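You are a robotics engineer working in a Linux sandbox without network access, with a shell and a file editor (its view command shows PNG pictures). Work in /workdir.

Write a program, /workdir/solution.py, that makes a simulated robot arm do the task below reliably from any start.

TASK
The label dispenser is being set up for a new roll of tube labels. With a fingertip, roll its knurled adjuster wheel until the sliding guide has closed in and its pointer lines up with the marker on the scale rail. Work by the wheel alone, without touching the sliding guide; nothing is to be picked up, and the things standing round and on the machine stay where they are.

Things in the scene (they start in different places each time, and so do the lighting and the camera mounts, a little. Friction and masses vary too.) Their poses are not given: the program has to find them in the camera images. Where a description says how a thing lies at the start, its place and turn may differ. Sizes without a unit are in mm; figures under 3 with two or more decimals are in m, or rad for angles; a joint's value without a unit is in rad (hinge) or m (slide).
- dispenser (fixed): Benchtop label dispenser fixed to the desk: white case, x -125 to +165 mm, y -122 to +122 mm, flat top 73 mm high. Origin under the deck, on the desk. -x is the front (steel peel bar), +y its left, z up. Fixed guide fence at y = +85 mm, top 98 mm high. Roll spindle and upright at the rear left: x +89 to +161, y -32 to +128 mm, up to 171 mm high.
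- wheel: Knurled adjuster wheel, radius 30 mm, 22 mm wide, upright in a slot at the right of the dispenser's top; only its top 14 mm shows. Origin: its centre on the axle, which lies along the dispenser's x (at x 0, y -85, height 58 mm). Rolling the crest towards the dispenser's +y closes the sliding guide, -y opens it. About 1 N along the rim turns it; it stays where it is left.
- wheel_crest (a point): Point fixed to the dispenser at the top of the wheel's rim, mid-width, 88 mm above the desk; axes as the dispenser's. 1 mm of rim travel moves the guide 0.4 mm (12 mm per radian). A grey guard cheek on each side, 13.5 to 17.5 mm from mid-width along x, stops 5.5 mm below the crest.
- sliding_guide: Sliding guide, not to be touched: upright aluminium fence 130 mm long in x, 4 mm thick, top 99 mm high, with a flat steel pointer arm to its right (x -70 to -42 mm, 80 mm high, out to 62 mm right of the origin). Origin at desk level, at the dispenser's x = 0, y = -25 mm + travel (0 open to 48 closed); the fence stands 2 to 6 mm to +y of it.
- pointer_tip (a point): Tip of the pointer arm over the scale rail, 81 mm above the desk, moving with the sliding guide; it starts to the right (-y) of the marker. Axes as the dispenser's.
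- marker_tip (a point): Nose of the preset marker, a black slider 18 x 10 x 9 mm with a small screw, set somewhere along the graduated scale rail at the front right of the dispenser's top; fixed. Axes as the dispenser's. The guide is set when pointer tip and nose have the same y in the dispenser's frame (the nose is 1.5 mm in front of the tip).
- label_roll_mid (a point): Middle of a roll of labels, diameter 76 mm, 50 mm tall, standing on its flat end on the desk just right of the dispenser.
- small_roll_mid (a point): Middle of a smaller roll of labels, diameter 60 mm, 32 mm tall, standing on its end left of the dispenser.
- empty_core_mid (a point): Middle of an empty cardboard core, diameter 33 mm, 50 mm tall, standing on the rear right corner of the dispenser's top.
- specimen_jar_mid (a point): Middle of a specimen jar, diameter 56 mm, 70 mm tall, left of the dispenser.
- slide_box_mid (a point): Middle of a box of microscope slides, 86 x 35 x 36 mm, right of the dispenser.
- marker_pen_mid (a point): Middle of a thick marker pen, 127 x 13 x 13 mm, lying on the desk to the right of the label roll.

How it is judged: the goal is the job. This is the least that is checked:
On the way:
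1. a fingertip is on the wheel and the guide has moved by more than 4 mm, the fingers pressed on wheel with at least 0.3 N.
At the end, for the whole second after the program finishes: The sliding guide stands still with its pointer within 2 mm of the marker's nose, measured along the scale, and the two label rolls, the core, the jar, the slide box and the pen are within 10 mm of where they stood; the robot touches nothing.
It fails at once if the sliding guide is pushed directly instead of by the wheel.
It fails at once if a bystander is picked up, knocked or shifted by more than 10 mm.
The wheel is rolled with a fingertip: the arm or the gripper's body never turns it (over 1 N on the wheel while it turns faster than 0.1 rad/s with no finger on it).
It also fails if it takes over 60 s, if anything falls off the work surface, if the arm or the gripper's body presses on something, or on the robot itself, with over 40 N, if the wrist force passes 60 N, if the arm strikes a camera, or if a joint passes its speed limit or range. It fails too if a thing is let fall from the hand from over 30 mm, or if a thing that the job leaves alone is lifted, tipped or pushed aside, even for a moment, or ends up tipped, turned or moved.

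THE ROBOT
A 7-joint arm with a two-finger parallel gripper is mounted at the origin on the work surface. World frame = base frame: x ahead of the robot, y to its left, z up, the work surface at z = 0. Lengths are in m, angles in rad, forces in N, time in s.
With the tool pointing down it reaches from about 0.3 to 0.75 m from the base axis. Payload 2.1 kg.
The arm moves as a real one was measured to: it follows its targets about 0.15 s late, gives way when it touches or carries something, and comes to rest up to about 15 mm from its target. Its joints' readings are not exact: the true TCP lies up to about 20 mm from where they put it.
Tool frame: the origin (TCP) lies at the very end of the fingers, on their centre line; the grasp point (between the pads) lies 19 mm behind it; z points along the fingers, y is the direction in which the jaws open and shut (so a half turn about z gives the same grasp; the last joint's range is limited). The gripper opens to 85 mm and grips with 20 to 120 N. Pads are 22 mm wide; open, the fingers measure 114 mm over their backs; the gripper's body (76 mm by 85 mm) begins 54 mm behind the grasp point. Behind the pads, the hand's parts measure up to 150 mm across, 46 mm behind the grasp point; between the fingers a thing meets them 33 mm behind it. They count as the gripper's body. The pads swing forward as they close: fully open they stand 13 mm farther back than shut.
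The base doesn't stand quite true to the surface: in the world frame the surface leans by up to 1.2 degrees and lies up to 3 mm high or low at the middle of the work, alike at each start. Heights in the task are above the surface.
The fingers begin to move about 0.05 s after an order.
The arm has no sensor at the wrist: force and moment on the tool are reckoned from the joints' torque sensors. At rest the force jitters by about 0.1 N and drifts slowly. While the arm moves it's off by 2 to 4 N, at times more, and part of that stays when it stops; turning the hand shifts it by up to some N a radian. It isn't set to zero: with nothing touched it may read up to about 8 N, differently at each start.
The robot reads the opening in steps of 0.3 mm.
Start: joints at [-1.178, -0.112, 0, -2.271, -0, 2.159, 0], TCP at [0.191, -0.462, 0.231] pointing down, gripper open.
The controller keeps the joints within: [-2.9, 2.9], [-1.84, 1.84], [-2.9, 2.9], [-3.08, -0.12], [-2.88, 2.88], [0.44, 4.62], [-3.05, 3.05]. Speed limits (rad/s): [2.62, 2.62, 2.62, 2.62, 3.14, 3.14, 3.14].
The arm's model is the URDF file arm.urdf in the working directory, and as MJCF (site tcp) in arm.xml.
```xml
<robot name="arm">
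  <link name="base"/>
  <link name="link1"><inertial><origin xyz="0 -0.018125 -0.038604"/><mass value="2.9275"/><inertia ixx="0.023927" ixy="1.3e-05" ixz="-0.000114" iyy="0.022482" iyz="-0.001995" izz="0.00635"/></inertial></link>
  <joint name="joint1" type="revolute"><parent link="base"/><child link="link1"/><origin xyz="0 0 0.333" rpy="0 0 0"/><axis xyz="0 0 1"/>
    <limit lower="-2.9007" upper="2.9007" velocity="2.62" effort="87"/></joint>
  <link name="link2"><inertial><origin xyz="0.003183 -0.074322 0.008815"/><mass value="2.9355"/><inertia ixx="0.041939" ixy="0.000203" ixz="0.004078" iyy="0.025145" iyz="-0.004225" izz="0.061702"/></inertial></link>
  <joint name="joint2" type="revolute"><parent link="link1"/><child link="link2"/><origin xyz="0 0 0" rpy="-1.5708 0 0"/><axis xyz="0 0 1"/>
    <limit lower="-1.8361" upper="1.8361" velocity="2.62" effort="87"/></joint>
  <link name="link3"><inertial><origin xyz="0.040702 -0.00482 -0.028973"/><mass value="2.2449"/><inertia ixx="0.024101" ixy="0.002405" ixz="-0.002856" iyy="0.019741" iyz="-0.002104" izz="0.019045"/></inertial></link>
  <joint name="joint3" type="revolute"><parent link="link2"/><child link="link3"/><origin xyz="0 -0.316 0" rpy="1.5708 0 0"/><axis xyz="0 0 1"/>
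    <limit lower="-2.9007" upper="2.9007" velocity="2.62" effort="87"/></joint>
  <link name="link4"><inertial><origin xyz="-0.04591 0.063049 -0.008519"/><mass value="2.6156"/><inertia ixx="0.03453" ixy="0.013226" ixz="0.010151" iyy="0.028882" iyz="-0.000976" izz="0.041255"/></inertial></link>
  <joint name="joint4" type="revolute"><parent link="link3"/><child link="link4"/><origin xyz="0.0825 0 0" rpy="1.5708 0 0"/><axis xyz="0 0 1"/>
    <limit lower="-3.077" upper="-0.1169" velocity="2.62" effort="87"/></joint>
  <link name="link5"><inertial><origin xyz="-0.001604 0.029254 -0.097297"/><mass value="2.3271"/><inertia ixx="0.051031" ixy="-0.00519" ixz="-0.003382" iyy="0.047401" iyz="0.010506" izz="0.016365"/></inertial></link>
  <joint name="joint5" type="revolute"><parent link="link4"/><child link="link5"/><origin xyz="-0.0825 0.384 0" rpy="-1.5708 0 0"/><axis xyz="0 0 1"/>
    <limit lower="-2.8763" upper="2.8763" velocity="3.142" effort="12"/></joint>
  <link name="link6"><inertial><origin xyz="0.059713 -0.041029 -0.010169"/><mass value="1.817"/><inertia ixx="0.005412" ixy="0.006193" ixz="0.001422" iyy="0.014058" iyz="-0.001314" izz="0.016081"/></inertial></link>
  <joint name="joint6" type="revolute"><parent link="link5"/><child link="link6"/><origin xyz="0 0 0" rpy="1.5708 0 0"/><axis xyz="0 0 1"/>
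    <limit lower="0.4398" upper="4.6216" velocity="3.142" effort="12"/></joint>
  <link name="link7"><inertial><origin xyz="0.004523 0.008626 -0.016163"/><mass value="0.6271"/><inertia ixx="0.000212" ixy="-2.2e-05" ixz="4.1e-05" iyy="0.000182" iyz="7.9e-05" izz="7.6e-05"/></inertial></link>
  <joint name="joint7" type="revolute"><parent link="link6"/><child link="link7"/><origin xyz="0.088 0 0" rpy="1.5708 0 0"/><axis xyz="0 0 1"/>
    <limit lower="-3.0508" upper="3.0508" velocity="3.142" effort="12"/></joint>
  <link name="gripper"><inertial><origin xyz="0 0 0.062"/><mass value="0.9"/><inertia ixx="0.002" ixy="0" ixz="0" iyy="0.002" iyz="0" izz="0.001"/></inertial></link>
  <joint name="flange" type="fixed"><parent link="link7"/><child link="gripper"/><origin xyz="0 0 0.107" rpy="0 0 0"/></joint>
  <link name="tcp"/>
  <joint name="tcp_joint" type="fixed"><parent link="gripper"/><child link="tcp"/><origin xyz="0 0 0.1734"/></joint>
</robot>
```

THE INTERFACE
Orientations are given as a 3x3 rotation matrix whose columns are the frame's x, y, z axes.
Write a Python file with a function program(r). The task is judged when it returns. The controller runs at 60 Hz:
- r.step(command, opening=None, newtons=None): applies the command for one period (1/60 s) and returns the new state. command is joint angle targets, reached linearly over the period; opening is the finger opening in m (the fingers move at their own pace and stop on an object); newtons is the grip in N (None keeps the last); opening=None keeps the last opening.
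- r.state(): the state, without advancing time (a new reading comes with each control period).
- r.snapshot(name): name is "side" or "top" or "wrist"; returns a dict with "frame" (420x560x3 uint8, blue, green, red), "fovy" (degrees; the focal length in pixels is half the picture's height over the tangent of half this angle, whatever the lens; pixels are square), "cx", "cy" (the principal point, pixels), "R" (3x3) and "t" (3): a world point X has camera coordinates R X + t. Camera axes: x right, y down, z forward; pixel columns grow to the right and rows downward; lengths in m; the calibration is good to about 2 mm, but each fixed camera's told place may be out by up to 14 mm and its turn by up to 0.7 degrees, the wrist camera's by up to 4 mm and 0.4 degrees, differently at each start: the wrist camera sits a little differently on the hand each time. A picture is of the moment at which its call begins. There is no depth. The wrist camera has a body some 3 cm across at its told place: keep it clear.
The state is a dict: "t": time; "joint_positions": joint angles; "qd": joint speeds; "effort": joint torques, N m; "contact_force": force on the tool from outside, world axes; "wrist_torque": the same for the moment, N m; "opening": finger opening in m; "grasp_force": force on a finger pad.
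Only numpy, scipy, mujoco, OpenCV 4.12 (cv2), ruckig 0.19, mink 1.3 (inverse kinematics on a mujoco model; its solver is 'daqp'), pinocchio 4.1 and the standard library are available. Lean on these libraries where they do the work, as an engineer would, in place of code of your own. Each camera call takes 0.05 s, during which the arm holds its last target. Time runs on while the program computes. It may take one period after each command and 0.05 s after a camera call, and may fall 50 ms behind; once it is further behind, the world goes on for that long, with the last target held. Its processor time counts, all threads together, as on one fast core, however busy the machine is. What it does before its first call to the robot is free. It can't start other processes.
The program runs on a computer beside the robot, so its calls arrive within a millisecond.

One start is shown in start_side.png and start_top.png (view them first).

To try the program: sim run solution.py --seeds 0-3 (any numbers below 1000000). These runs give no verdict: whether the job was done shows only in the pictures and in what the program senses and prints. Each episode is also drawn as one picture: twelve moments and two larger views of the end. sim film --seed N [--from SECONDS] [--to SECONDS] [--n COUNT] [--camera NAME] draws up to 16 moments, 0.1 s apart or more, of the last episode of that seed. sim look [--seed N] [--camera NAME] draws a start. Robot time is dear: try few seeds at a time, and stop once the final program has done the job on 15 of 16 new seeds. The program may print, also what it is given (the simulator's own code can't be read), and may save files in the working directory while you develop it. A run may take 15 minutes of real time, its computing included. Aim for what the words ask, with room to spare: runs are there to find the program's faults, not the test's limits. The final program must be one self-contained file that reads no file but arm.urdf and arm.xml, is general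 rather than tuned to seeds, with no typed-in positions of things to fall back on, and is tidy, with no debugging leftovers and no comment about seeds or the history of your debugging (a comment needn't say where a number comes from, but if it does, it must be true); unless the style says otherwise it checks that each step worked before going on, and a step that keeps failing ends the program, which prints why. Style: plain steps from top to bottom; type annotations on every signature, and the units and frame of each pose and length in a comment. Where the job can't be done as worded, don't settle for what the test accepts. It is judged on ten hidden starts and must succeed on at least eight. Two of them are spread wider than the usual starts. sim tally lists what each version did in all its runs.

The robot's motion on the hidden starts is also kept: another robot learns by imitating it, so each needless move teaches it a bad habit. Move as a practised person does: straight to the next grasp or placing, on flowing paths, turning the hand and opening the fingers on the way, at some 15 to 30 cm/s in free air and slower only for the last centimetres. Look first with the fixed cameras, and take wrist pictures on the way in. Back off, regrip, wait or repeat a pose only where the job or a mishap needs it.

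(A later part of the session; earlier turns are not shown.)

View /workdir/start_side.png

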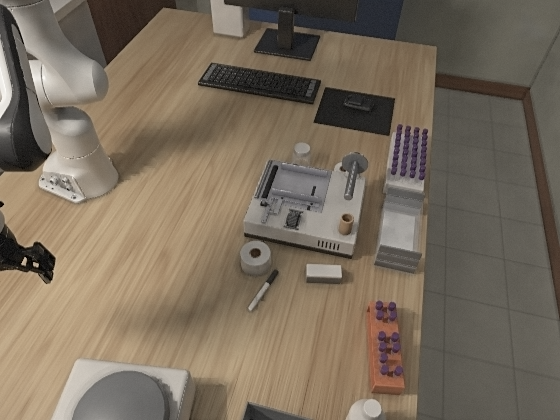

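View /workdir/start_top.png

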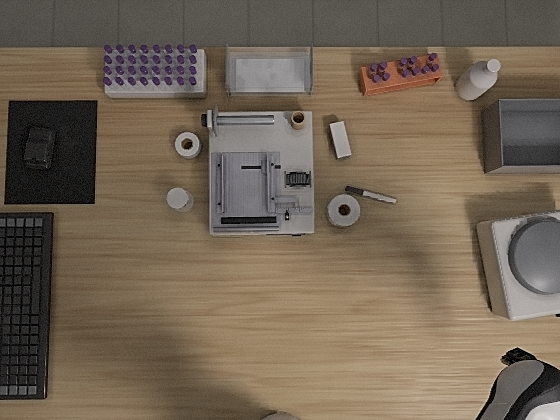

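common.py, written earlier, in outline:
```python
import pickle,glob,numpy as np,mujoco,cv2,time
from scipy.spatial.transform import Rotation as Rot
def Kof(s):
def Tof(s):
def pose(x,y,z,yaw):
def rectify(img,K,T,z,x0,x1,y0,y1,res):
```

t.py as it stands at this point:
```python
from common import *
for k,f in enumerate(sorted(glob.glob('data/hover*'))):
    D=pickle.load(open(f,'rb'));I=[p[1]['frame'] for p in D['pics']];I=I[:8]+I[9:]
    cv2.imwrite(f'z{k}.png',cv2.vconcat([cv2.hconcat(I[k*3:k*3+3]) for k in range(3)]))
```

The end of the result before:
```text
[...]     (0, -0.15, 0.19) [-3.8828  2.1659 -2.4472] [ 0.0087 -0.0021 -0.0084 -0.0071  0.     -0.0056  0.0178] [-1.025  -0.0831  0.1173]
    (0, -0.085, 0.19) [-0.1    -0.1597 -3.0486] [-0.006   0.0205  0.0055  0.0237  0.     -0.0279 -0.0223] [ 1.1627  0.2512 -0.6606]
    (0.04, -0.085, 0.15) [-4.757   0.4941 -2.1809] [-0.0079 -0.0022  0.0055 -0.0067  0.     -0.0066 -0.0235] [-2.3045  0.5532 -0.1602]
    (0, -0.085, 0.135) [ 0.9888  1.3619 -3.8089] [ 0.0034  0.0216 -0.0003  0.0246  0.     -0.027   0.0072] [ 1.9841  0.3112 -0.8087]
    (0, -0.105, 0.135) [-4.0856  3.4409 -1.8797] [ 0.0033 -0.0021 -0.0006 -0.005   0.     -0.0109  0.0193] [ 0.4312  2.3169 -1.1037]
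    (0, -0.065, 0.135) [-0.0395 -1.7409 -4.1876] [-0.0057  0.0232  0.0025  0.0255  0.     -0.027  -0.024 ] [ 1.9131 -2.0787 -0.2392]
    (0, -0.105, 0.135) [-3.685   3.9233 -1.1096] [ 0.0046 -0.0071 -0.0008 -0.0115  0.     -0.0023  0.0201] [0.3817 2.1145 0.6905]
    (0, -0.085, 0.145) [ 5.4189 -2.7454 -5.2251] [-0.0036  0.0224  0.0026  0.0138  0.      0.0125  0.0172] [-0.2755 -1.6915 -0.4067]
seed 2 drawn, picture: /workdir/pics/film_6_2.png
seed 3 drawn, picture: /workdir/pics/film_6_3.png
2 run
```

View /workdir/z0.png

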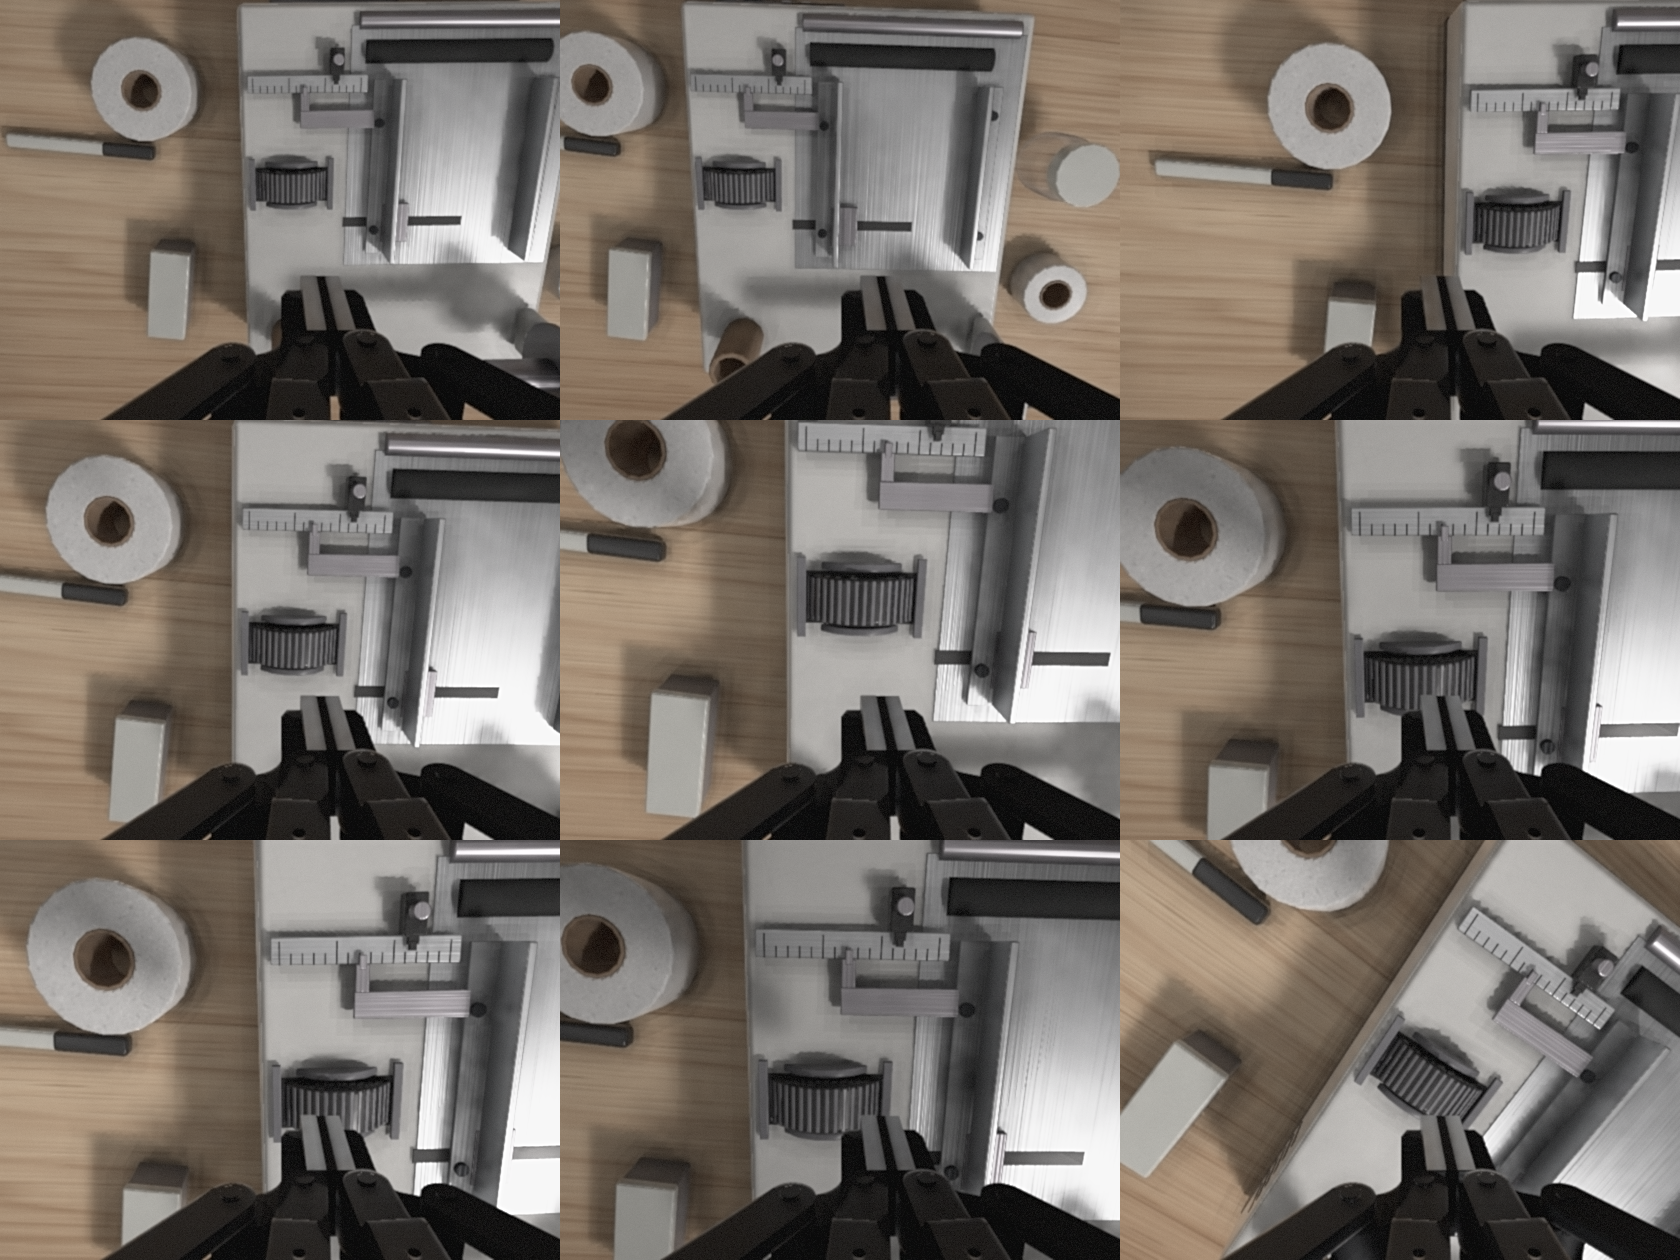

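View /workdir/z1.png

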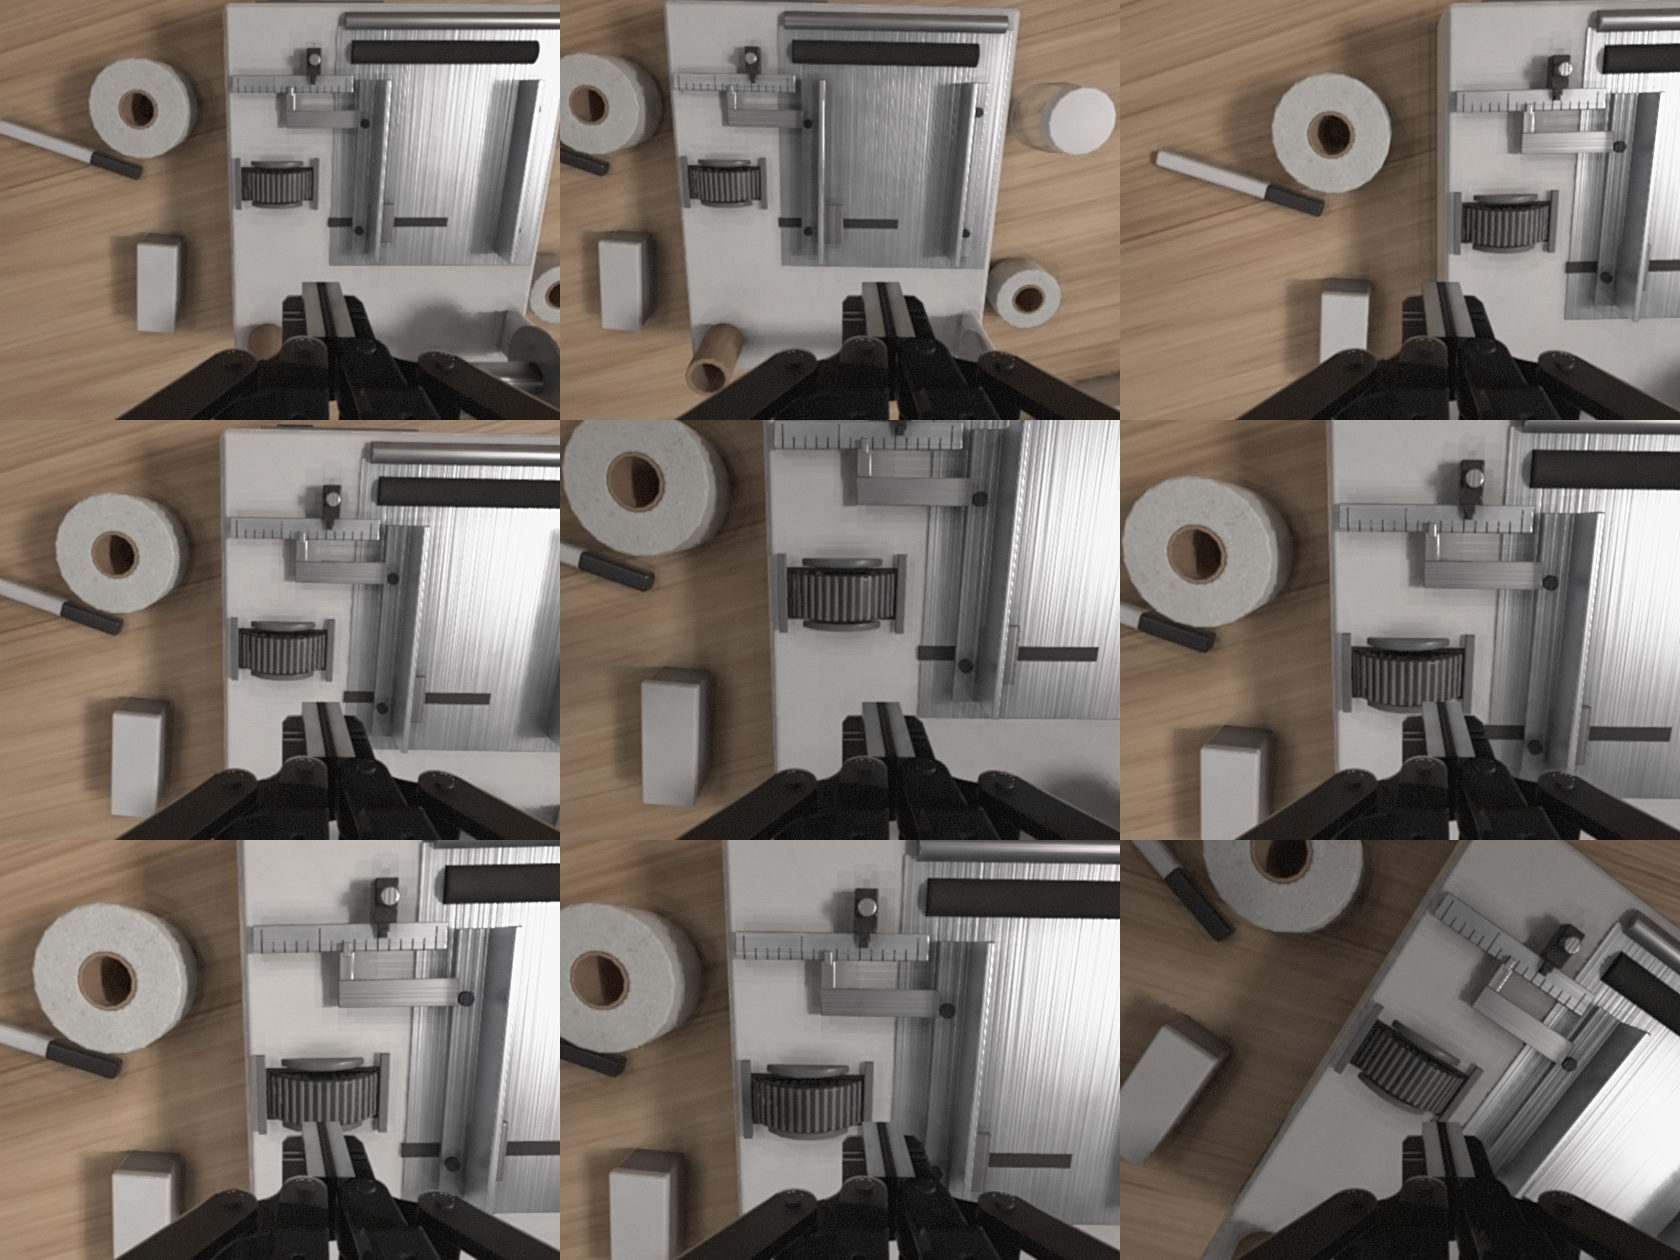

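```bash
cd /workdir; cat > t.py <<'E'
from common import *
for k,f in enumerate(sorted(glob.glob('data/hover*'))):
    D=pickle.load(open(f,'rb'));I=[p[1]['frame'] for p in D['pics']]
    a=I[5][0:350,200:560]
    a=(255*(a/255.)**.75).astype(np.uint8)
    cv2.imwrite(f'z{k}.png',cv2.resize(a,None,fx=4,fy=4,interpolation=cv2.INTER_CUBIC))
E
python t.py
```

View /workdir/z0.png

View /workdir/z1.png

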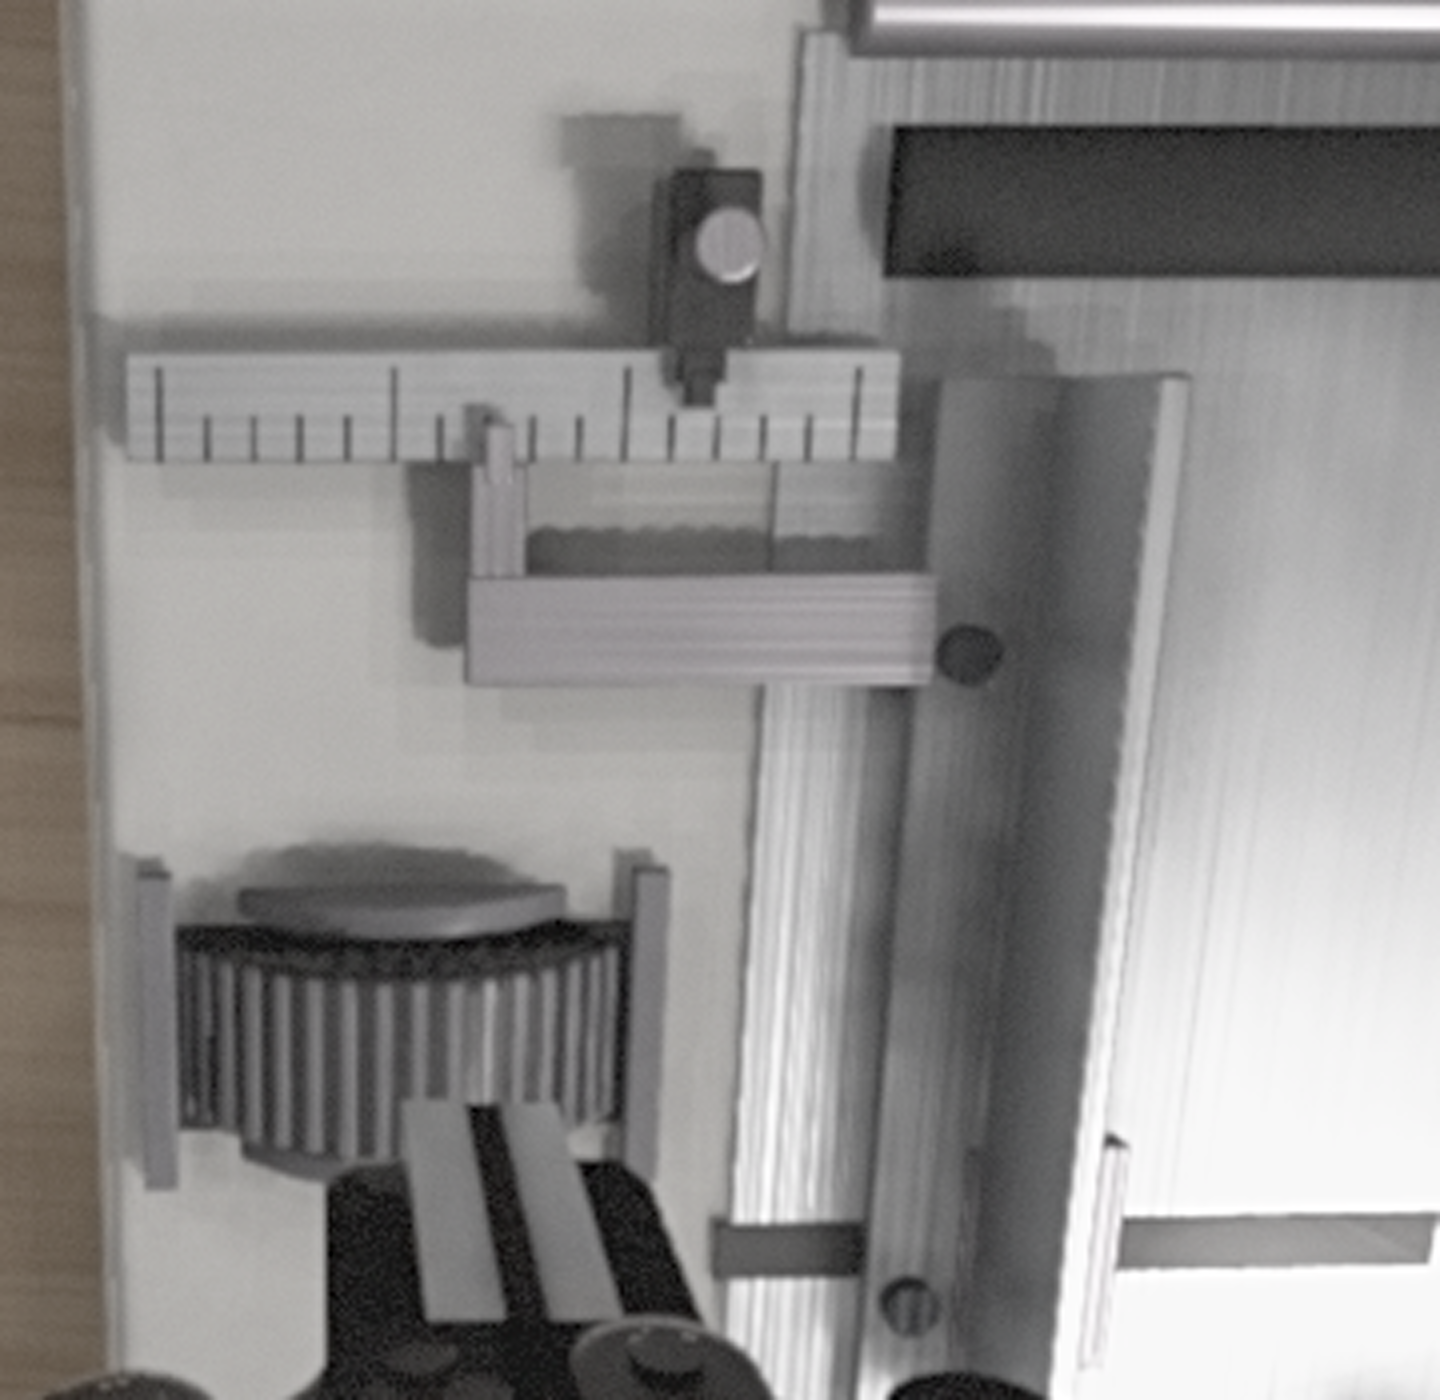

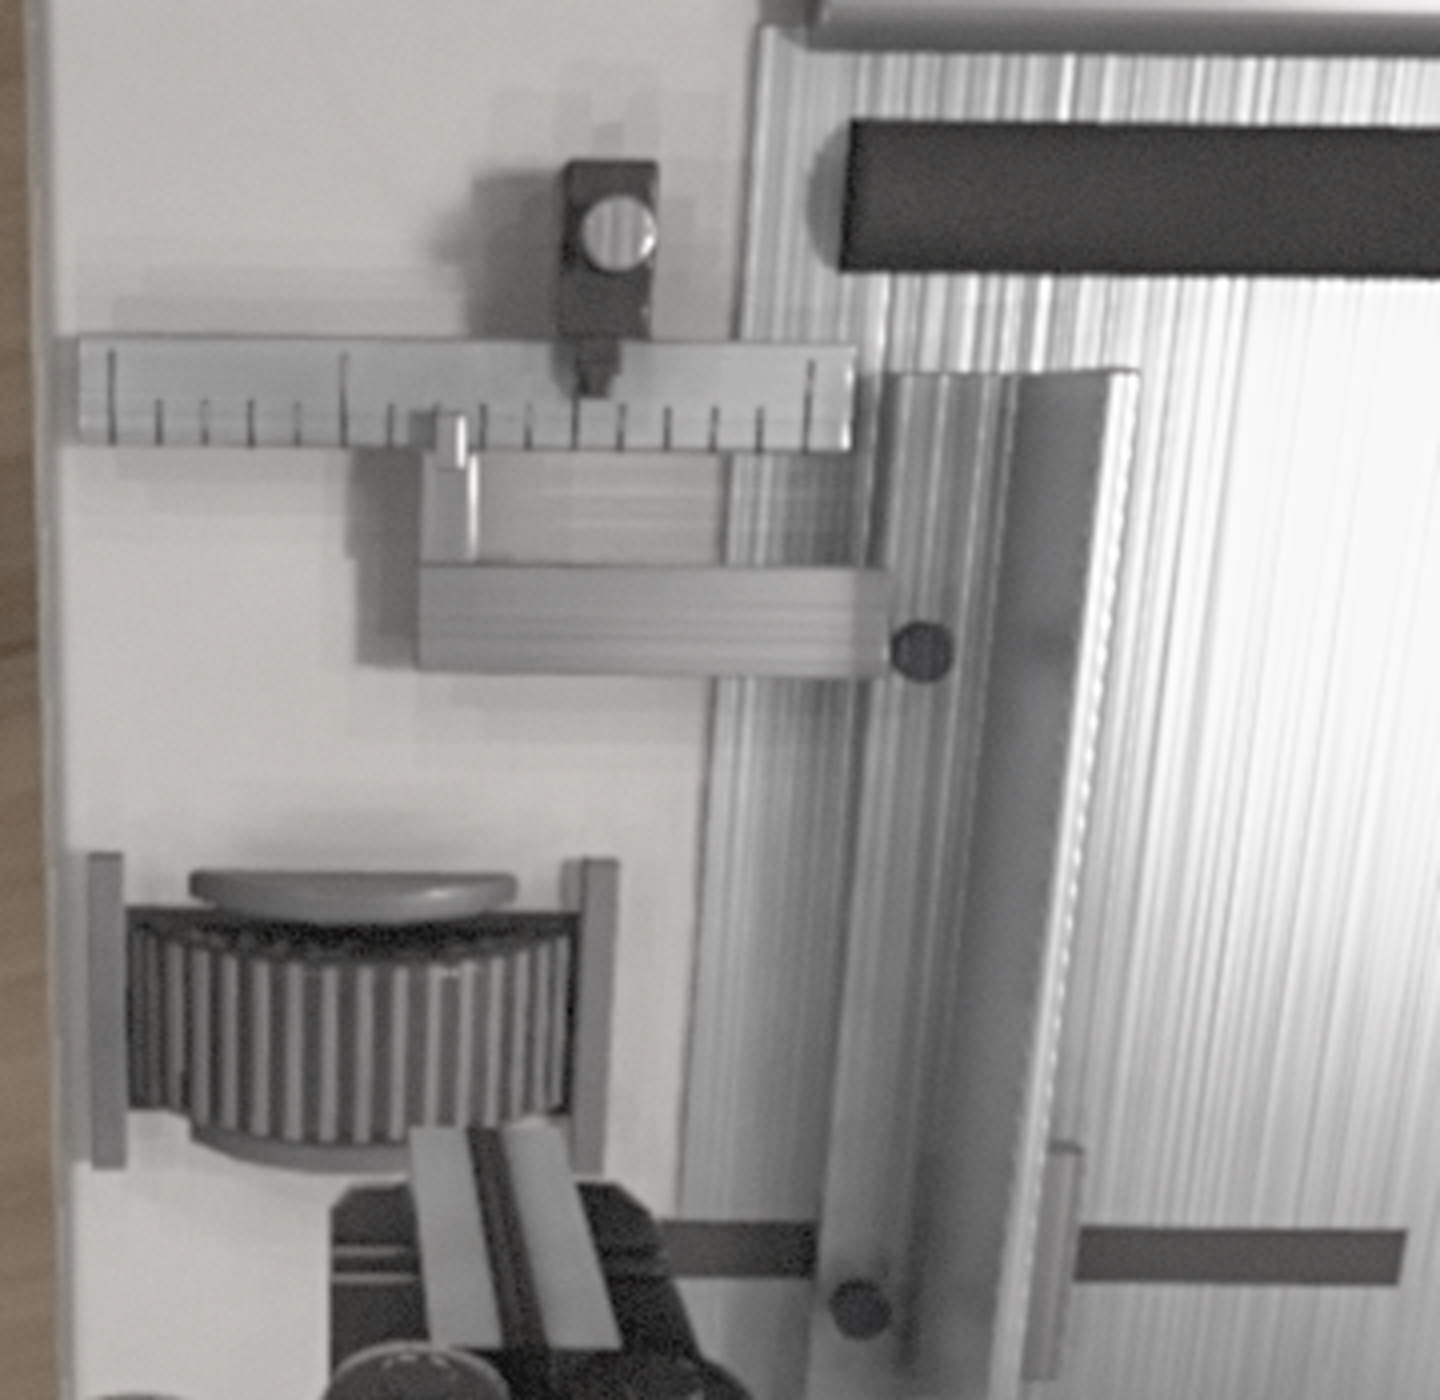

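```bash
cd /workdir; cat > ba.py <<'E'
from common import *
from scipy.optimize import least_squares
F=sorted(glob.glob('data/hover*'))
P={ 'tick0':[(159,368),(112,352)],'tick0b':[(160,460),(113,443)],'tick5':[(394,368),(344,354)],'tick10':[(628,368),None],'tick15':[(859,368),(811,361)],'tick15b':[(855,458),(806,449)],
'railFL':[(128,353),(80,335)],'railFR':[(899,352),(856,346)],
'rollF':[(893,127),(851,120)],'rollB':[(886,275),(841,270)],
'mscrew':[(729,244),(618,233)],'nose':[(698,405),(594,397)],'mFL':[(674,171),(567,161)],'mFR':[(761,171),(657,161)],
'ptip':[(499,425),(452,415)],'armBL':[(468,684),(419,669)],'armFL':[(471,578),(421,564)],'gscrewF':[(969,654),(922,651)],'gscrewB':[(910,1306),(860,1309)],
'barLF':[(170,874),(122,853)],'barLB':[(176,1189),(126,1168)],'barRF':[(667,869),(618,860)],'pitL':[(177,927),(127,908)],'pitR':[(631,922),(580,913)],
'cheekL':[(241,890),(191,873)],'cheekR':[(565,886),(516,874)],
'slotF':[(1436,1211),(1406,1232)],'slotB':[(1428,1262),(1398,1285)],'slot0':[(714,1222),None],'fenceF':[(1188,376),(1138,372)],'deckF':[(803,32),(759,27)]}
for k,f in enumerate(F):
    D=pickle.load(open(f,'rb'));W=D['W'];S=[p[1] for p in D['pics']];K=Kof(S[0]);Ts=[Tof(s)@W for s in S]
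    G=[cv2.cvtColor(s['frame'],cv2.COLOR_BGR2GRAY) for s in S]
    names=[n for n in P if P[n][k]];uv=np.array([P[n][k] for n in names],float);uv=(uv+.5)/4-.5+[200,0]
    def Hp(T,z=.075): return K@T[:3]@np.array([[1,0,0],[0,1,0],[0,0,z],[0,0,1]])
    obs=[]
    for j in range(len(S)):
        H=Hp(Ts[j])@np.linalg.inv(Hp(Ts[5]))
        mask=np.zeros((420,560),np.uint8);mask[10:265,230:550]=255
        w=cv2.warpPerspective(G[j],H,(560,420),flags=cv2.INTER_CUBIC|cv2.WARP_INVERSE_MAP,borderMode=cv2.BORDER_REPLICATE)
        for i,p in enumerate(uv):
            h=8;t=cv2.getRectSubPix(G[5],(2*h+1,)*2,tuple(p),patchType=cv2.CV_32F);a=cv2.getRectSubPix(w,(2*h+19,)*2,tuple(p),patchType=cv2.CV_32F)
            t=cv2.resize(t,None,fx=5,fy=5,interpolation=cv2.INTER_CUBIC);a=cv2.resize(a,None,fx=5,fy=5,interpolation=cv2.INTER_CUBIC)
            _,v,_,l=cv2.minMaxLoc(cv2.matchTemplate(a,t,cv2.TM_CCOEFF_NORMED))
            x=H@np.r_[p+np.array(l)/5-9,1];x=x[:2]/x[2]
            if v>.85 and 8<x[0]<552 and 8<x[1]<412: obs.append((j,i,*x))
    obs=np.array(obs);J=obs[:,0].astype(int);I=obs[:,1].astype(int)
    X0=(np.linalg.inv(Hp(Ts[5]))@np.c_[uv,np.ones(len(uv))].T).T;X0=np.c_[X0[:,:2]/X0[:,2:],np.full(len(uv),.075)]
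    Ts=np.array(Ts);n=len(S)
    def res(p):
        X=p[:X0.size].reshape(-1,3);c=p[X0.size:-2].reshape(n,6)
        Y=np.einsum('nij,nj->ni',Ts[J,:3,:3],X[I])+Ts[J,:3,3];Y=Rot.from_rotvec(c[J,:3]).apply(Y)+c[J,3:]
        x=Y[:,:2]/Y[:,2:];x=x*(1+p[-1]*(x**2).sum(1,keepdims=True))
        return np.r_[((x*K[0,0]+K[:2,2]-obs[:,2:])/.3).ravel(),(c/[.003,.003,.003,.001,.001,.001]).ravel(),p[-2]]
    o=least_squares(res,np.r_[X0.ravel(),np.zeros(6*n+2)],loss='soft_l1',x_scale='jac')
    X=o.x[:X0.size].reshape(-1,3)*1000;print('k1',o.x[-1],'med',np.median(abs(o.fun[:2*len(obs)]))*.3);print(o.x[X0.size:-2].reshape(n,6)*1000)
    g=dict(zip(names,X))
    # frame: y along the rail; plane by pit/slot
    ey=g['tick15']-g['tick0'];print('75?',np.linalg.norm(ey));ey/=np.linalg.norm(ey);ex=g['gscrewB']-g['gscrewF'];print('90?',np.linalg.norm(ex));ex-=ey*(ex@ey);ex/=np.linalg.norm(ex)
    R=np.array([ex,ey,np.cross(ex,ey)]);print(R);Y=X@R.T;g=dict(zip(names,Y))
    o=np.array([(g['gscrewB'][0]+g['gscrewF'][0])/2,(g['pitL'][1]+g['pitR'][1])/2+85,g['ptip'][2]-81]);print('origin',o)
    for i,nm in enumerate(names):print(nm,np.round(Y[i]-o,1),(I==i).sum())
E
python ba.py
```

```bash
cd /workdir; python -c "import matplotlib" ; cat > t.py <<'E'
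exec(open('probe1.py').read())
D=pickle.load(open(sorted(glob.glob('data/hover*'))[0],'rb'));Wi=np.linalg.inv(D['W'])
for q,s in D['log'][-560:-90:5]:
    a=Wi@fk(q);b=Wi@fk(s['joint_positions'])
    print('%.2f'%s['t'],np.round(a[:3,3]*1e3,1),np.round((b-a)[:3,3]*1e3,1),np.round(Rot.from_matrix(b[:3,:3]@a[:3,:3].T).as_rotvec(),3),np.round(Wi[:3,:3]@s['contact_force'],1))
print(s)
E
python t.py
```

```text
k1 -0.005464378940410149 med 0.09117302830866691
[[-0.9006 -5.277   0.944  -1.5408  0.4769 -0.5931]
 [-5.5977 -1.3264  0.6751 -1.777   1.018  -0.139 ]
 [ 1.4347 -3.186   0.8421 -0.8681 -1.3134  1.1265]
 [ 0.4524 -3.4512  0.1273 -0.4396  0.2564 -0.0029]
 [ 0.896  -0.5379 -0.9485  0.2434  0.0098  0.2515]
 [ 0.2722  0.6219 -0.9678  0.7147 -0.0493 -0.137 ]
 [ 1.0764  1.5412 -0.5587  0.4246 -0.2838  0.2299]
 [-0.3057  2.072  -0.7427  0.5679  0.3063 -0.441 ]
 [ 0.359   1.1234 -0.3525  0.5764 -0.3922  0.1728]
 [-1.6264  0.3427 -1.1223  0.7069  0.0994 -0.0856]]
75? 75.67920141685687
90? 80.87760124899869
[[ 0.9993 -0.0055  0.0369]
 [ 0.0066  0.9996 -0.0291]
 [-0.0368  0.0294  0.9989]]
origin [ 4.6367 -4.7362  0.5066]
tick0 [ -71.3 -112.5   80.1] 8
tick0b [ -61.6 -112.5   78.6] 8
tick5 [-71.3 -87.2  79.9] 10
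tick10 [-71.3 -61.9  79.8] 9
tick15 [-71.3 -36.8  80.1] 8
tick15b [-61.7 -36.5  80. ] 8
railFL [ -72.8 -115.7   79.8] 7
railFR [-73.  -32.5  80.1] 9
rollF [-96.2 -34.   76.9] 9
rollB [-81.2 -33.4  76.7] 9
mscrew [-83.1 -54.6  90.8] 7
nose [-67.5 -54.5  81.3] 8
mFL [-91.5 -57.3  75.9] 8
mFR [-91.1 -49.1  81.3] 5
ptip [-65.2 -75.9  81. ] 8
armBL [-36.9 -78.5  79.1] 7
armFL [-49.1 -78.8  81.9] 9
gscrewF [-40.4 -22.5  81.8] 8
gscrewB [ 40.4 -22.4  81.8] 6
barLF [ -14.2 -112.7   76. ] 10
barLB [  24.9 -112.6   77.2] 8
barRF [-14.4 -54.2  76.9] 10
pitL [  -8.1 -111.8   76.8] 10
pitR [ -8.1 -58.2  77.1] 9
cheekL [ -12.1 -104.3   75.4] 10
cheekR [-12.1 -65.9  75.3] 10
slotF [30.8 45.4 78.2] 3
slotB [38.5 46.5 76.9] 5
slot0 [ 31.6 -45.7  75.6] 7
fenceF [-70.2 -11.5 101.3] 4
deckF [-105.5  -44.1   76.5] 8
k1 -0.003701813493698756 med 0.09118722160337711
[[-3.0056 -2.307   2.8712 -1.4607  1.3183  0.2735]
 [-5.4156 -0.4651  3.379  -0.4211  1.467  -0.3163]
 [ 0.6936 -2.1673  0.2824 -1.3115  0.2151  0.7452]
 [-1.1153 -1.7149  0.69   -0.156   0.4881 -0.034 ]
 [ 1.1903  0.05   -0.8534 -0.1617 -0.1556  0.6614]
 [ 0.3552  0.4981 -1.5278  0.4679 -0.4432 -0.1824]
 [-0.1082  0.2288 -1.548   0.1632 -0.6847 -0.0458]
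 [-1.0549  1.3828 -0.5058  0.6715 -0.5491 -0.3912]
 [ 0.3617 -0.1419 -1.1886  0.2717 -0.6252 -0.0359]
 [ 1.5077  3.0942 -0.9336  1.8862  0.4142 -0.2445]]
75? 75.28523657243761
90? 80.6383900485757
[[ 0.9989  0.0047  0.0467]
 [-0.0042  0.9999 -0.0118]
 [-0.0467  0.0116  0.9988]]
origin [  3.3459 -12.9434   2.4933]
tick0 [ -71.3 -112.1   79.6] 8
tick0b [ -61.7 -112.2   78.4] 9
tick5 [-71.3 -87.2  80.2] 6
tick15 [-71.3 -36.8  79.6] 7
tick15b [-62.  -36.7  79.9] 10
railFL [ -73.  -115.7   78.1] 8
railFR [-73.  -30.9  75.8] 5
rollF [-96.1 -33.5  76.3] 9
rollB [-81.  -33.2  75.9] 9
mscrew [-82.9 -60.4  91.1] 6
nose [-67.2 -60.2  80.5] 10
mFL [-90.8 -64.5  82.3] 9
mFR [-90.7 -55.4  84.1] 9
ptip [-65.1 -75.4  81. ] 8
armBL [-37.3 -78.2  78.1] 10
armFL [-49.3 -78.5  82.3] 10
gscrewF [-40.3 -22.3  81.2] 9
gscrewB [ 40.3 -22.3  81.2] 6
barLF [ -14.6 -112.3   74.8] 10
barLB [  24.6 -112.2   75.8] 10
barRF [-14.8 -54.1  76.9] 10
pitL [  -8.1 -111.7   75.4] 10
pitR [ -8.3 -58.3  76.4] 10
cheekL [ -12.2 -104.2   74.2] 10
cheekR [-12.5 -65.8  74.5] 10
slotF [31.5 46.2 77.2] 6
slotB [38.6 46.3 77.2] 6
fenceF [-69.9 -11.  100.9] 2
deckF [-105.4  -43.6   75.4] 6
```

```text
10.28 [ 40. -85. 150.] [-6.1  1.4 -2.9] [0.007 0.012 0.021] [-1.  -0.8  0.6]
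10.37 [ 40. -85. 150.] [-5.3  1.1 -2.7] [0.006 0.011 0.021] [-2.1 -0.   0. ]
10.45 [ 40. -85. 150.] [-4.8  0.9 -2.3] [0.006 0.01  0.021] [-2.3  0.8 -0.2]
10.53 [ 40. -85. 150.] [-4.7  0.8 -2.2] [0.006 0.01  0.021] [-2.4  0.8  0. ]
10.62 [ 40. -85. 150.] [-4.7  0.8 -2.2] [0.006 0.01  0.021] [-2.5  0.8 -0. ]
10.70 [ 40. -85. 150.] [-4.7  0.8 -2.2] [0.006 0.01  0.021] [-2.3  0.7 -0.2]
10.78 [ 40. -85. 150.] [-4.7  0.8 -2.2] [0.006 0.01  0.021] [-2.3  0.7 -0.2]
10.92 [ 39.9 -85.  150. ] [-4.6  0.8 -2.1] [0.006 0.01  0.021] [-2.4  0.7 -0. ]
11.00 [ 38.9 -85.  149.6] [-3.6  0.8 -1.8] [0.006 0.01  0.021] [-2.2  0.7 -0. ]
11.08 [ 36.5 -85.  148.7] [-1.2  0.8 -0.9] [0.006 0.01  0.021] [-2.1  0.7 -0.1]
11.17 [ 32.6 -85.  147.2] [2.7 0.8 0.6] [0.006 0.01  0.021] [-2.1  0.7 -0.1]
11.25 [ 27.3 -85.  145.2] [7.5 0.9 2.2] [0.006 0.01  0.021] [-1.5  0.8 -0. ]
11.33 [ 21.2 -85.  143. ] [10.9  1.1  2.2] [0.008 0.015 0.019] [1.4 0.8 0.5]
11.42 [ 15.1 -85.  140.6] [12.6  1.   0.6] [0.011 0.022 0.016] [1.3 0.4 0.9]
11.50 [  9.4 -85.  138.5] [12.9  0.4 -1.7] [0.012 0.026 0.011] [1.5 0.5 0.5]
11.58 [  4.9 -85.  136.8] [11.6 -0.1 -3.6] [0.013 0.028 0.006] [1.5 0.2 0.8]
11.67 [  1.8 -85.  135.7] [ 9.1 -0.2 -4.6] [0.014 0.028 0.001] [ 1.6 -0.2 -0.2]
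11.75 [  0.3 -85.  135.1] [ 6.   0.1 -4.9] [ 0.013  0.027 -0.002] [ 1.9 -0.1 -0.4]
11.83 [  0. -85. 135.] [ 3.2  0.6 -4.8] [ 0.012  0.026 -0.004] [ 1.1 -0.3 -0.4]
11.92 [  0. -85. 135.] [ 1.5  1.1 -4.4] [ 0.012  0.024 -0.004] [ 2.1  0.5 -1.1]
12.00 [  0. -85. 135.] [ 1.   1.3 -4. ] [ 0.011  0.023 -0.004] [ 2.2  0.3 -0.8]
12.08 [ -0. -85. 135.] [ 1.   1.3 -3.8] [ 0.011  0.022 -0.004] [ 2.   0.1 -0.7]
12.17 [  0. -85. 135.] [ 1.1  1.3 -3.8] [ 0.01   0.022 -0.004] [ 2.2  0.2 -1. ]
12.25 [  0. -85. 135.] [ 1.1  1.3 -3.8] [ 0.01   0.022 -0.004] [ 2.2  0.1 -1. ]
12.33 [  0. -85. 135.] [ 1.1  1.3 -3.8] [ 0.01   0.022 -0.004] [ 2.2  0.1 -1. ]
12.42 [  0. -85. 135.] [ 1.1  1.3 -3.8] [ 0.01   0.022 -0.004] [ 2.1  0.1 -0.8]
12.55 [ -0. -85. 135.] [ 1.1  1.3 -3.8] [ 0.01   0.022 -0.004] [ 1.9  0.3 -0.9]
12.63 [ -0.  -85.7 135. ] [ 1.1  2.  -3.8] [ 0.01   0.022 -0.004] [ 2.   0.3 -1. ]
12.72 [  0.  -87.5 135. ] [ 1.1  3.8 -3.8] [ 0.01   0.021 -0.004] [ 1.8  0.3 -1. ]
12.80 [ -0.  -90.5 135. ] [ 1.   6.3 -3.8] [ 0.01   0.021 -0.005] [ 1.1  1.  -0.2]
12.88 [  0.  -94.2 135. ] [ 0.6  8.6 -3.7] [ 0.01   0.02  -0.008] [ 0.6  2.3 -0.7]
12.97 [  0.  -98.1 135. ] [-0.3  9.8 -3.6] [ 0.009  0.019 -0.012] [ 1.9  1.2 -1.5]
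13.05 [  -0.  -101.4  135. ] [-1.5  9.6 -3.4] [ 0.009  0.017 -0.015] [ 0.6  2.8 -0.7]
13.13 [   0.  -103.7  135. ] [-2.8  8.2 -3.3] [ 0.008  0.016 -0.016] [0.3 1.1 0. ]
13.22 [  -0.  -104.8  135. ] [-3.8  6.3 -2.9] [ 0.007  0.015 -0.017] [ 1.3  1.3 -0.2]
13.30 [  -0. -105.  135.] [-4.1  4.5 -2.3] [ 0.007  0.013 -0.017] [ 0.2  2.  -0.9]
13.38 [   0. -105.  135.] [-3.9  3.8 -2. ] [ 0.006  0.012 -0.017] [ 1.   1.8 -1.4]
13.47 [  -0. -105.  135.] [-3.8  3.7 -1.9] [ 0.006  0.012 -0.017] [ 0.5  1.9 -1.3]
13.55 [  -0. -105.  135.] [-3.8  3.7 -1.9] [ 0.006  0.012 -0.017] [ 0.6  2.2 -1.3]
13.63 [   0. -105.  135.] [-3.8  3.7 -1.9] [ 0.006  0.012 -0.017] [ 0.9  2.2 -1.5]
13.72 [   0. -105.  135.] [-3.8  3.7 -1.9] [ 0.006  0.012 -0.017] [ 0.9  2.1 -1.4]
13.80 [   0. -105.  135.] [-3.8  3.7 -1.9] [ 0.006  0.012 -0.017] [ 0.6  2.1 -1. ]
13.88 [   0. -105.  135.] [-3.8  3.7 -1.9] [ 0.006  0.012 -0.017] [ 0.8  2.2 -1.1]
14.02 [  -0. -105.  135.] [-3.8  3.7 -1.9] [ 0.006  0.012 -0.017] [ 0.8  2.3 -1.1]
14.10 [   0.  -104.7  135. ] [-3.8  3.4 -1.9] [ 0.006  0.012 -0.017] [ 0.5  2.5 -1.1]
14.18 [   0.  -103.8  135. ] [-3.8  2.5 -1.9] [ 0.006  0.012 -0.017] [ 0.4  2.5 -1. ]
14.27 [   0.  -102.3  135. ] [-3.8  1.  -1.9] [ 0.006  0.012 -0.017] [ 0.5  2.5 -1.1]
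14.35 [   0.  -100.1  135. ] [-3.8 -1.2 -1.9] [ 0.006  0.012 -0.017] [ 0.5  2.3 -1.2]
14.43 [  0.  -97.3 135. ] [-3.7 -3.7 -1.9] [ 0.006  0.012 -0.016] [ 0.4  1.2 -0.9]
14.52 [  0.  -93.8 135. ] [-3.  -5.8 -1.9] [ 0.006  0.012 -0.013] [-1.   1.2 -0.6]
14.60 [  0.  -89.9 135. ] [-1.7 -7.3 -1.9] [ 0.007  0.012 -0.008] [-1.6 -0.2 -0.4]
14.68 [  0.  -85.8 135. ] [-0.3 -8.2 -2.1] [ 0.007  0.013 -0.002] [-0.8 -0.5 -0.5]
14.77 [ -0.  -81.7 135. ] [ 0.5 -8.6 -2.9] [0.008 0.014 0.005] [-0.8 -1.6 -0.5]
14.85 [  0.  -77.7 135. ] [ 0.9 -8.7 -4. ] [0.009 0.017 0.012] [ 0.5 -2.   1.4]
14.93 [  0.  -74.1 135. ] [ 1.1 -8.5 -5. ] [0.01  0.019 0.017] [-0.  -1.5  0. ]
15.02 [  0.  -70.9 135. ] [ 1.2 -7.8 -5.4] [0.011 0.021 0.02 ] [-0.8 -2.1 -0.4]
15.10 [ -0.  -68.5 135. ] [ 1.2 -6.7 -5.3] [0.011 0.022 0.021] [ 0.1 -2.6 -0.3]
15.18 [  0.  -66.7 135. ] [ 1.  -5.3 -5. ] [0.011 0.022 0.021] [ 1.1 -1.6  0.2]
15.27 [  0.  -65.6 135. ] [ 0.7 -3.9 -4.6] [0.011 0.022 0.021] [ 0.7 -0.9  0.5]
15.35 [  0.  -65.1 135. ] [ 0.3 -2.8 -4.3] [0.011 0.023 0.021] [ 0.7 -1.3  0.2]
15.43 [ -0. -65. 135.] [ 0.  -2.  -4.1] [0.011 0.023 0.021] [ 1.1 -2.4 -0.2]
15.52 [  0. -65. 135.] [-0.1 -1.7 -4.1] [0.011 0.023 0.021] [ 1.4 -2.  -0.6]
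15.60 [  0. -65. 135.] [-0.2 -1.7 -4.2] [0.011 0.022 0.021] [ 1.2 -1.9 -0.6]
15.68 [  0. -65. 135.] [-0.2 -1.7 -4.2] [0.011 0.022 0.021] [ 1.5 -2.  -0.4]
15.77 [ -0. -65. 135.] [-0.2 -1.7 -4.2] [0.011 0.022 0.021] [ 1.8 -2.  -0.3]
15.85 [ -0. -65. 135.] [-0.2 -1.7 -4.2] [0.011 0.022 0.021] [ 1.8 -2.1 -0.3]
15.93 [  0. -65. 135.] [-0.2 -1.7 -4.2] [0.011 0.022 0.021] [ 1.7 -2.1 -0.1]
16.02 [ -0. -65. 135.] [-0.2 -1.7 -4.2] [0.011 0.022 0.021] [ 1.6 -2.2 -0.2]
16.15 [  0. -65. 135.] [-0.2 -1.7 -4.2] [0.011 0.022 0.021] [ 1.7 -2.2 -0.2]
16.23 [  0.  -65.2 135. ] [-0.2 -1.5 -4.2] [0.011 0.022 0.021] [ 1.7 -2.2 -0.1]
16.32 [  0. -66. 135.] [-0.2 -0.8 -4.2] [0.011 0.022 0.021] [ 1.6 -2.1 -0.1]
16.40 [  0.  -67.3 135. ] [-0.1  0.6 -4.2] [0.011 0.022 0.021] [ 1.5 -2.3 -0. ]
16.48 [  0.  -69.4 135. ] [-0.   2.6 -4.1] [0.011 0.022 0.021] [ 1.3 -2.  -0.2]
16.57 [  0.  -72.1 135. ] [ 0.1  5.1 -4.1] [0.01  0.021 0.021] [ 1.1 -1.6 -0.5]
16.65 [ -0.  -75.5 135. ] [-0.   7.4 -4. ] [0.01  0.02  0.019] [ 0.1 -0.1 -0.3]
16.73 [  0.  -79.3 135. ] [-0.7  8.9 -3.9] [0.009 0.019 0.014] [ 0.2  0.6 -0.4]
16.82 [ -0.  -83.3 135. ] [-1.7  9.7 -3.8] [0.008 0.018 0.008] [ 0.3  1.7 -1. ]
16.90 [  0.  -87.5 135. ] [-2.9 10.3 -3.6] [0.008 0.016 0.001] [0.5 2.7 0.7]
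16.98 [  0.  -91.5 135. ] [-3.8 10.7 -3. ] [ 0.007  0.015 -0.006] [ 0.6  2.1 -0.9]
17.07 [  0.  -95.2 135. ] [-4.2 10.7 -2. ] [ 0.006  0.012 -0.012] [ 1.3  1.9 -0.3]
17.15 [  0.  -98.5 135. ] [-4.4 10.2 -0.8] [ 0.005  0.01  -0.015] [1.2 2.3 0.2]
17.23 [  -0.  -101.1  135. ] [-4.6  9.3 -0. ] [ 0.004  0.008 -0.016] [1.8 2.6 0.1]
17.32 [   0. -103.  135.] [-4.6  8.1  0.1] [ 0.003  0.007 -0.017] [0.2 2.3 0.5]
17.40 [  -0.  -104.2  135. ] [-4.5  6.8 -0.2] [ 0.003  0.006 -0.017] [-1.   2.9  1.1]
17.48 [  -0.  -104.8  135. ] [-4.3  5.6 -0.6] [ 0.003  0.006 -0.017] [-0.2  2.3  0.4]
17.57 [  -0. -105.  135.] [-3.9  4.7 -0.9] [ 0.003  0.006 -0.017] [ 0.3  2.2 -0.1]
17.65 [   0. -105.  135.] [-3.6  4.3 -1.1] [ 0.003  0.006 -0.016] [0.4 1.9 0.3]
17.73 [   0. -105.  135.] [-3.4  4.2 -1.2] [ 0.003  0.006 -0.016] [0.3 2.1 0.5]
17.82 [  -0. -105.  135.] [-3.4  4.2 -1.1] [ 0.003  0.006 -0.016] [0.4 2.1 0.5]
17.90 [  -0. -105.  135.] [-3.4  4.2 -1.1] [ 0.003  0.006 -0.016] [0.4 2.1 0.5]
17.98 [   0. -105.  135.] [-3.4  4.2 -1.1] [ 0.003  0.006 -0.016] [0.4 2.2 0.6]
18.07 [   0. -105.  135.] [-3.4  4.2 -1.1] [ 0.003  0.006 -0.016] [0.4 2.  0.6]
18.15 [   0. -105.  135.] [-3.4  4.2 -1.1] [ 0.003  0.006 -0.016] [0.5 2.1 0.7]
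18.28 [   0. -105.  135.] [-3.4  4.2 -1.1] [ 0.003  0.006 -0.016] [0.6 2.  0.7]
{'t': 18.2833, 'joint_positions': array([-0.4159,  0.1543, -0.0008, -2.2156, -0.    ,  2.3632, -0.4703]), 'qd': array([ 0.0002,  0.0023, -0.0002, -0.0004, -0.0007,  0.0001,  0.0019]), 'effort': array([ -2.3189, -34.1659,  -1.8744,  22.2231,   0.2969,   2.8664,  -0.4145]), 'contact_force': array([0.4298, 2.007 , 0.7008]), 'wrist_torque': array([ 0.1468, -0.0197,  0.0626]), 'grasp_force': 0.0, 'opening': 0.0}
Traceback (most recent call last):
  File "<string>", line 1, in <module>
    import matplotlib
ModuleNotFoundError: No module named 'matplotlib'
```

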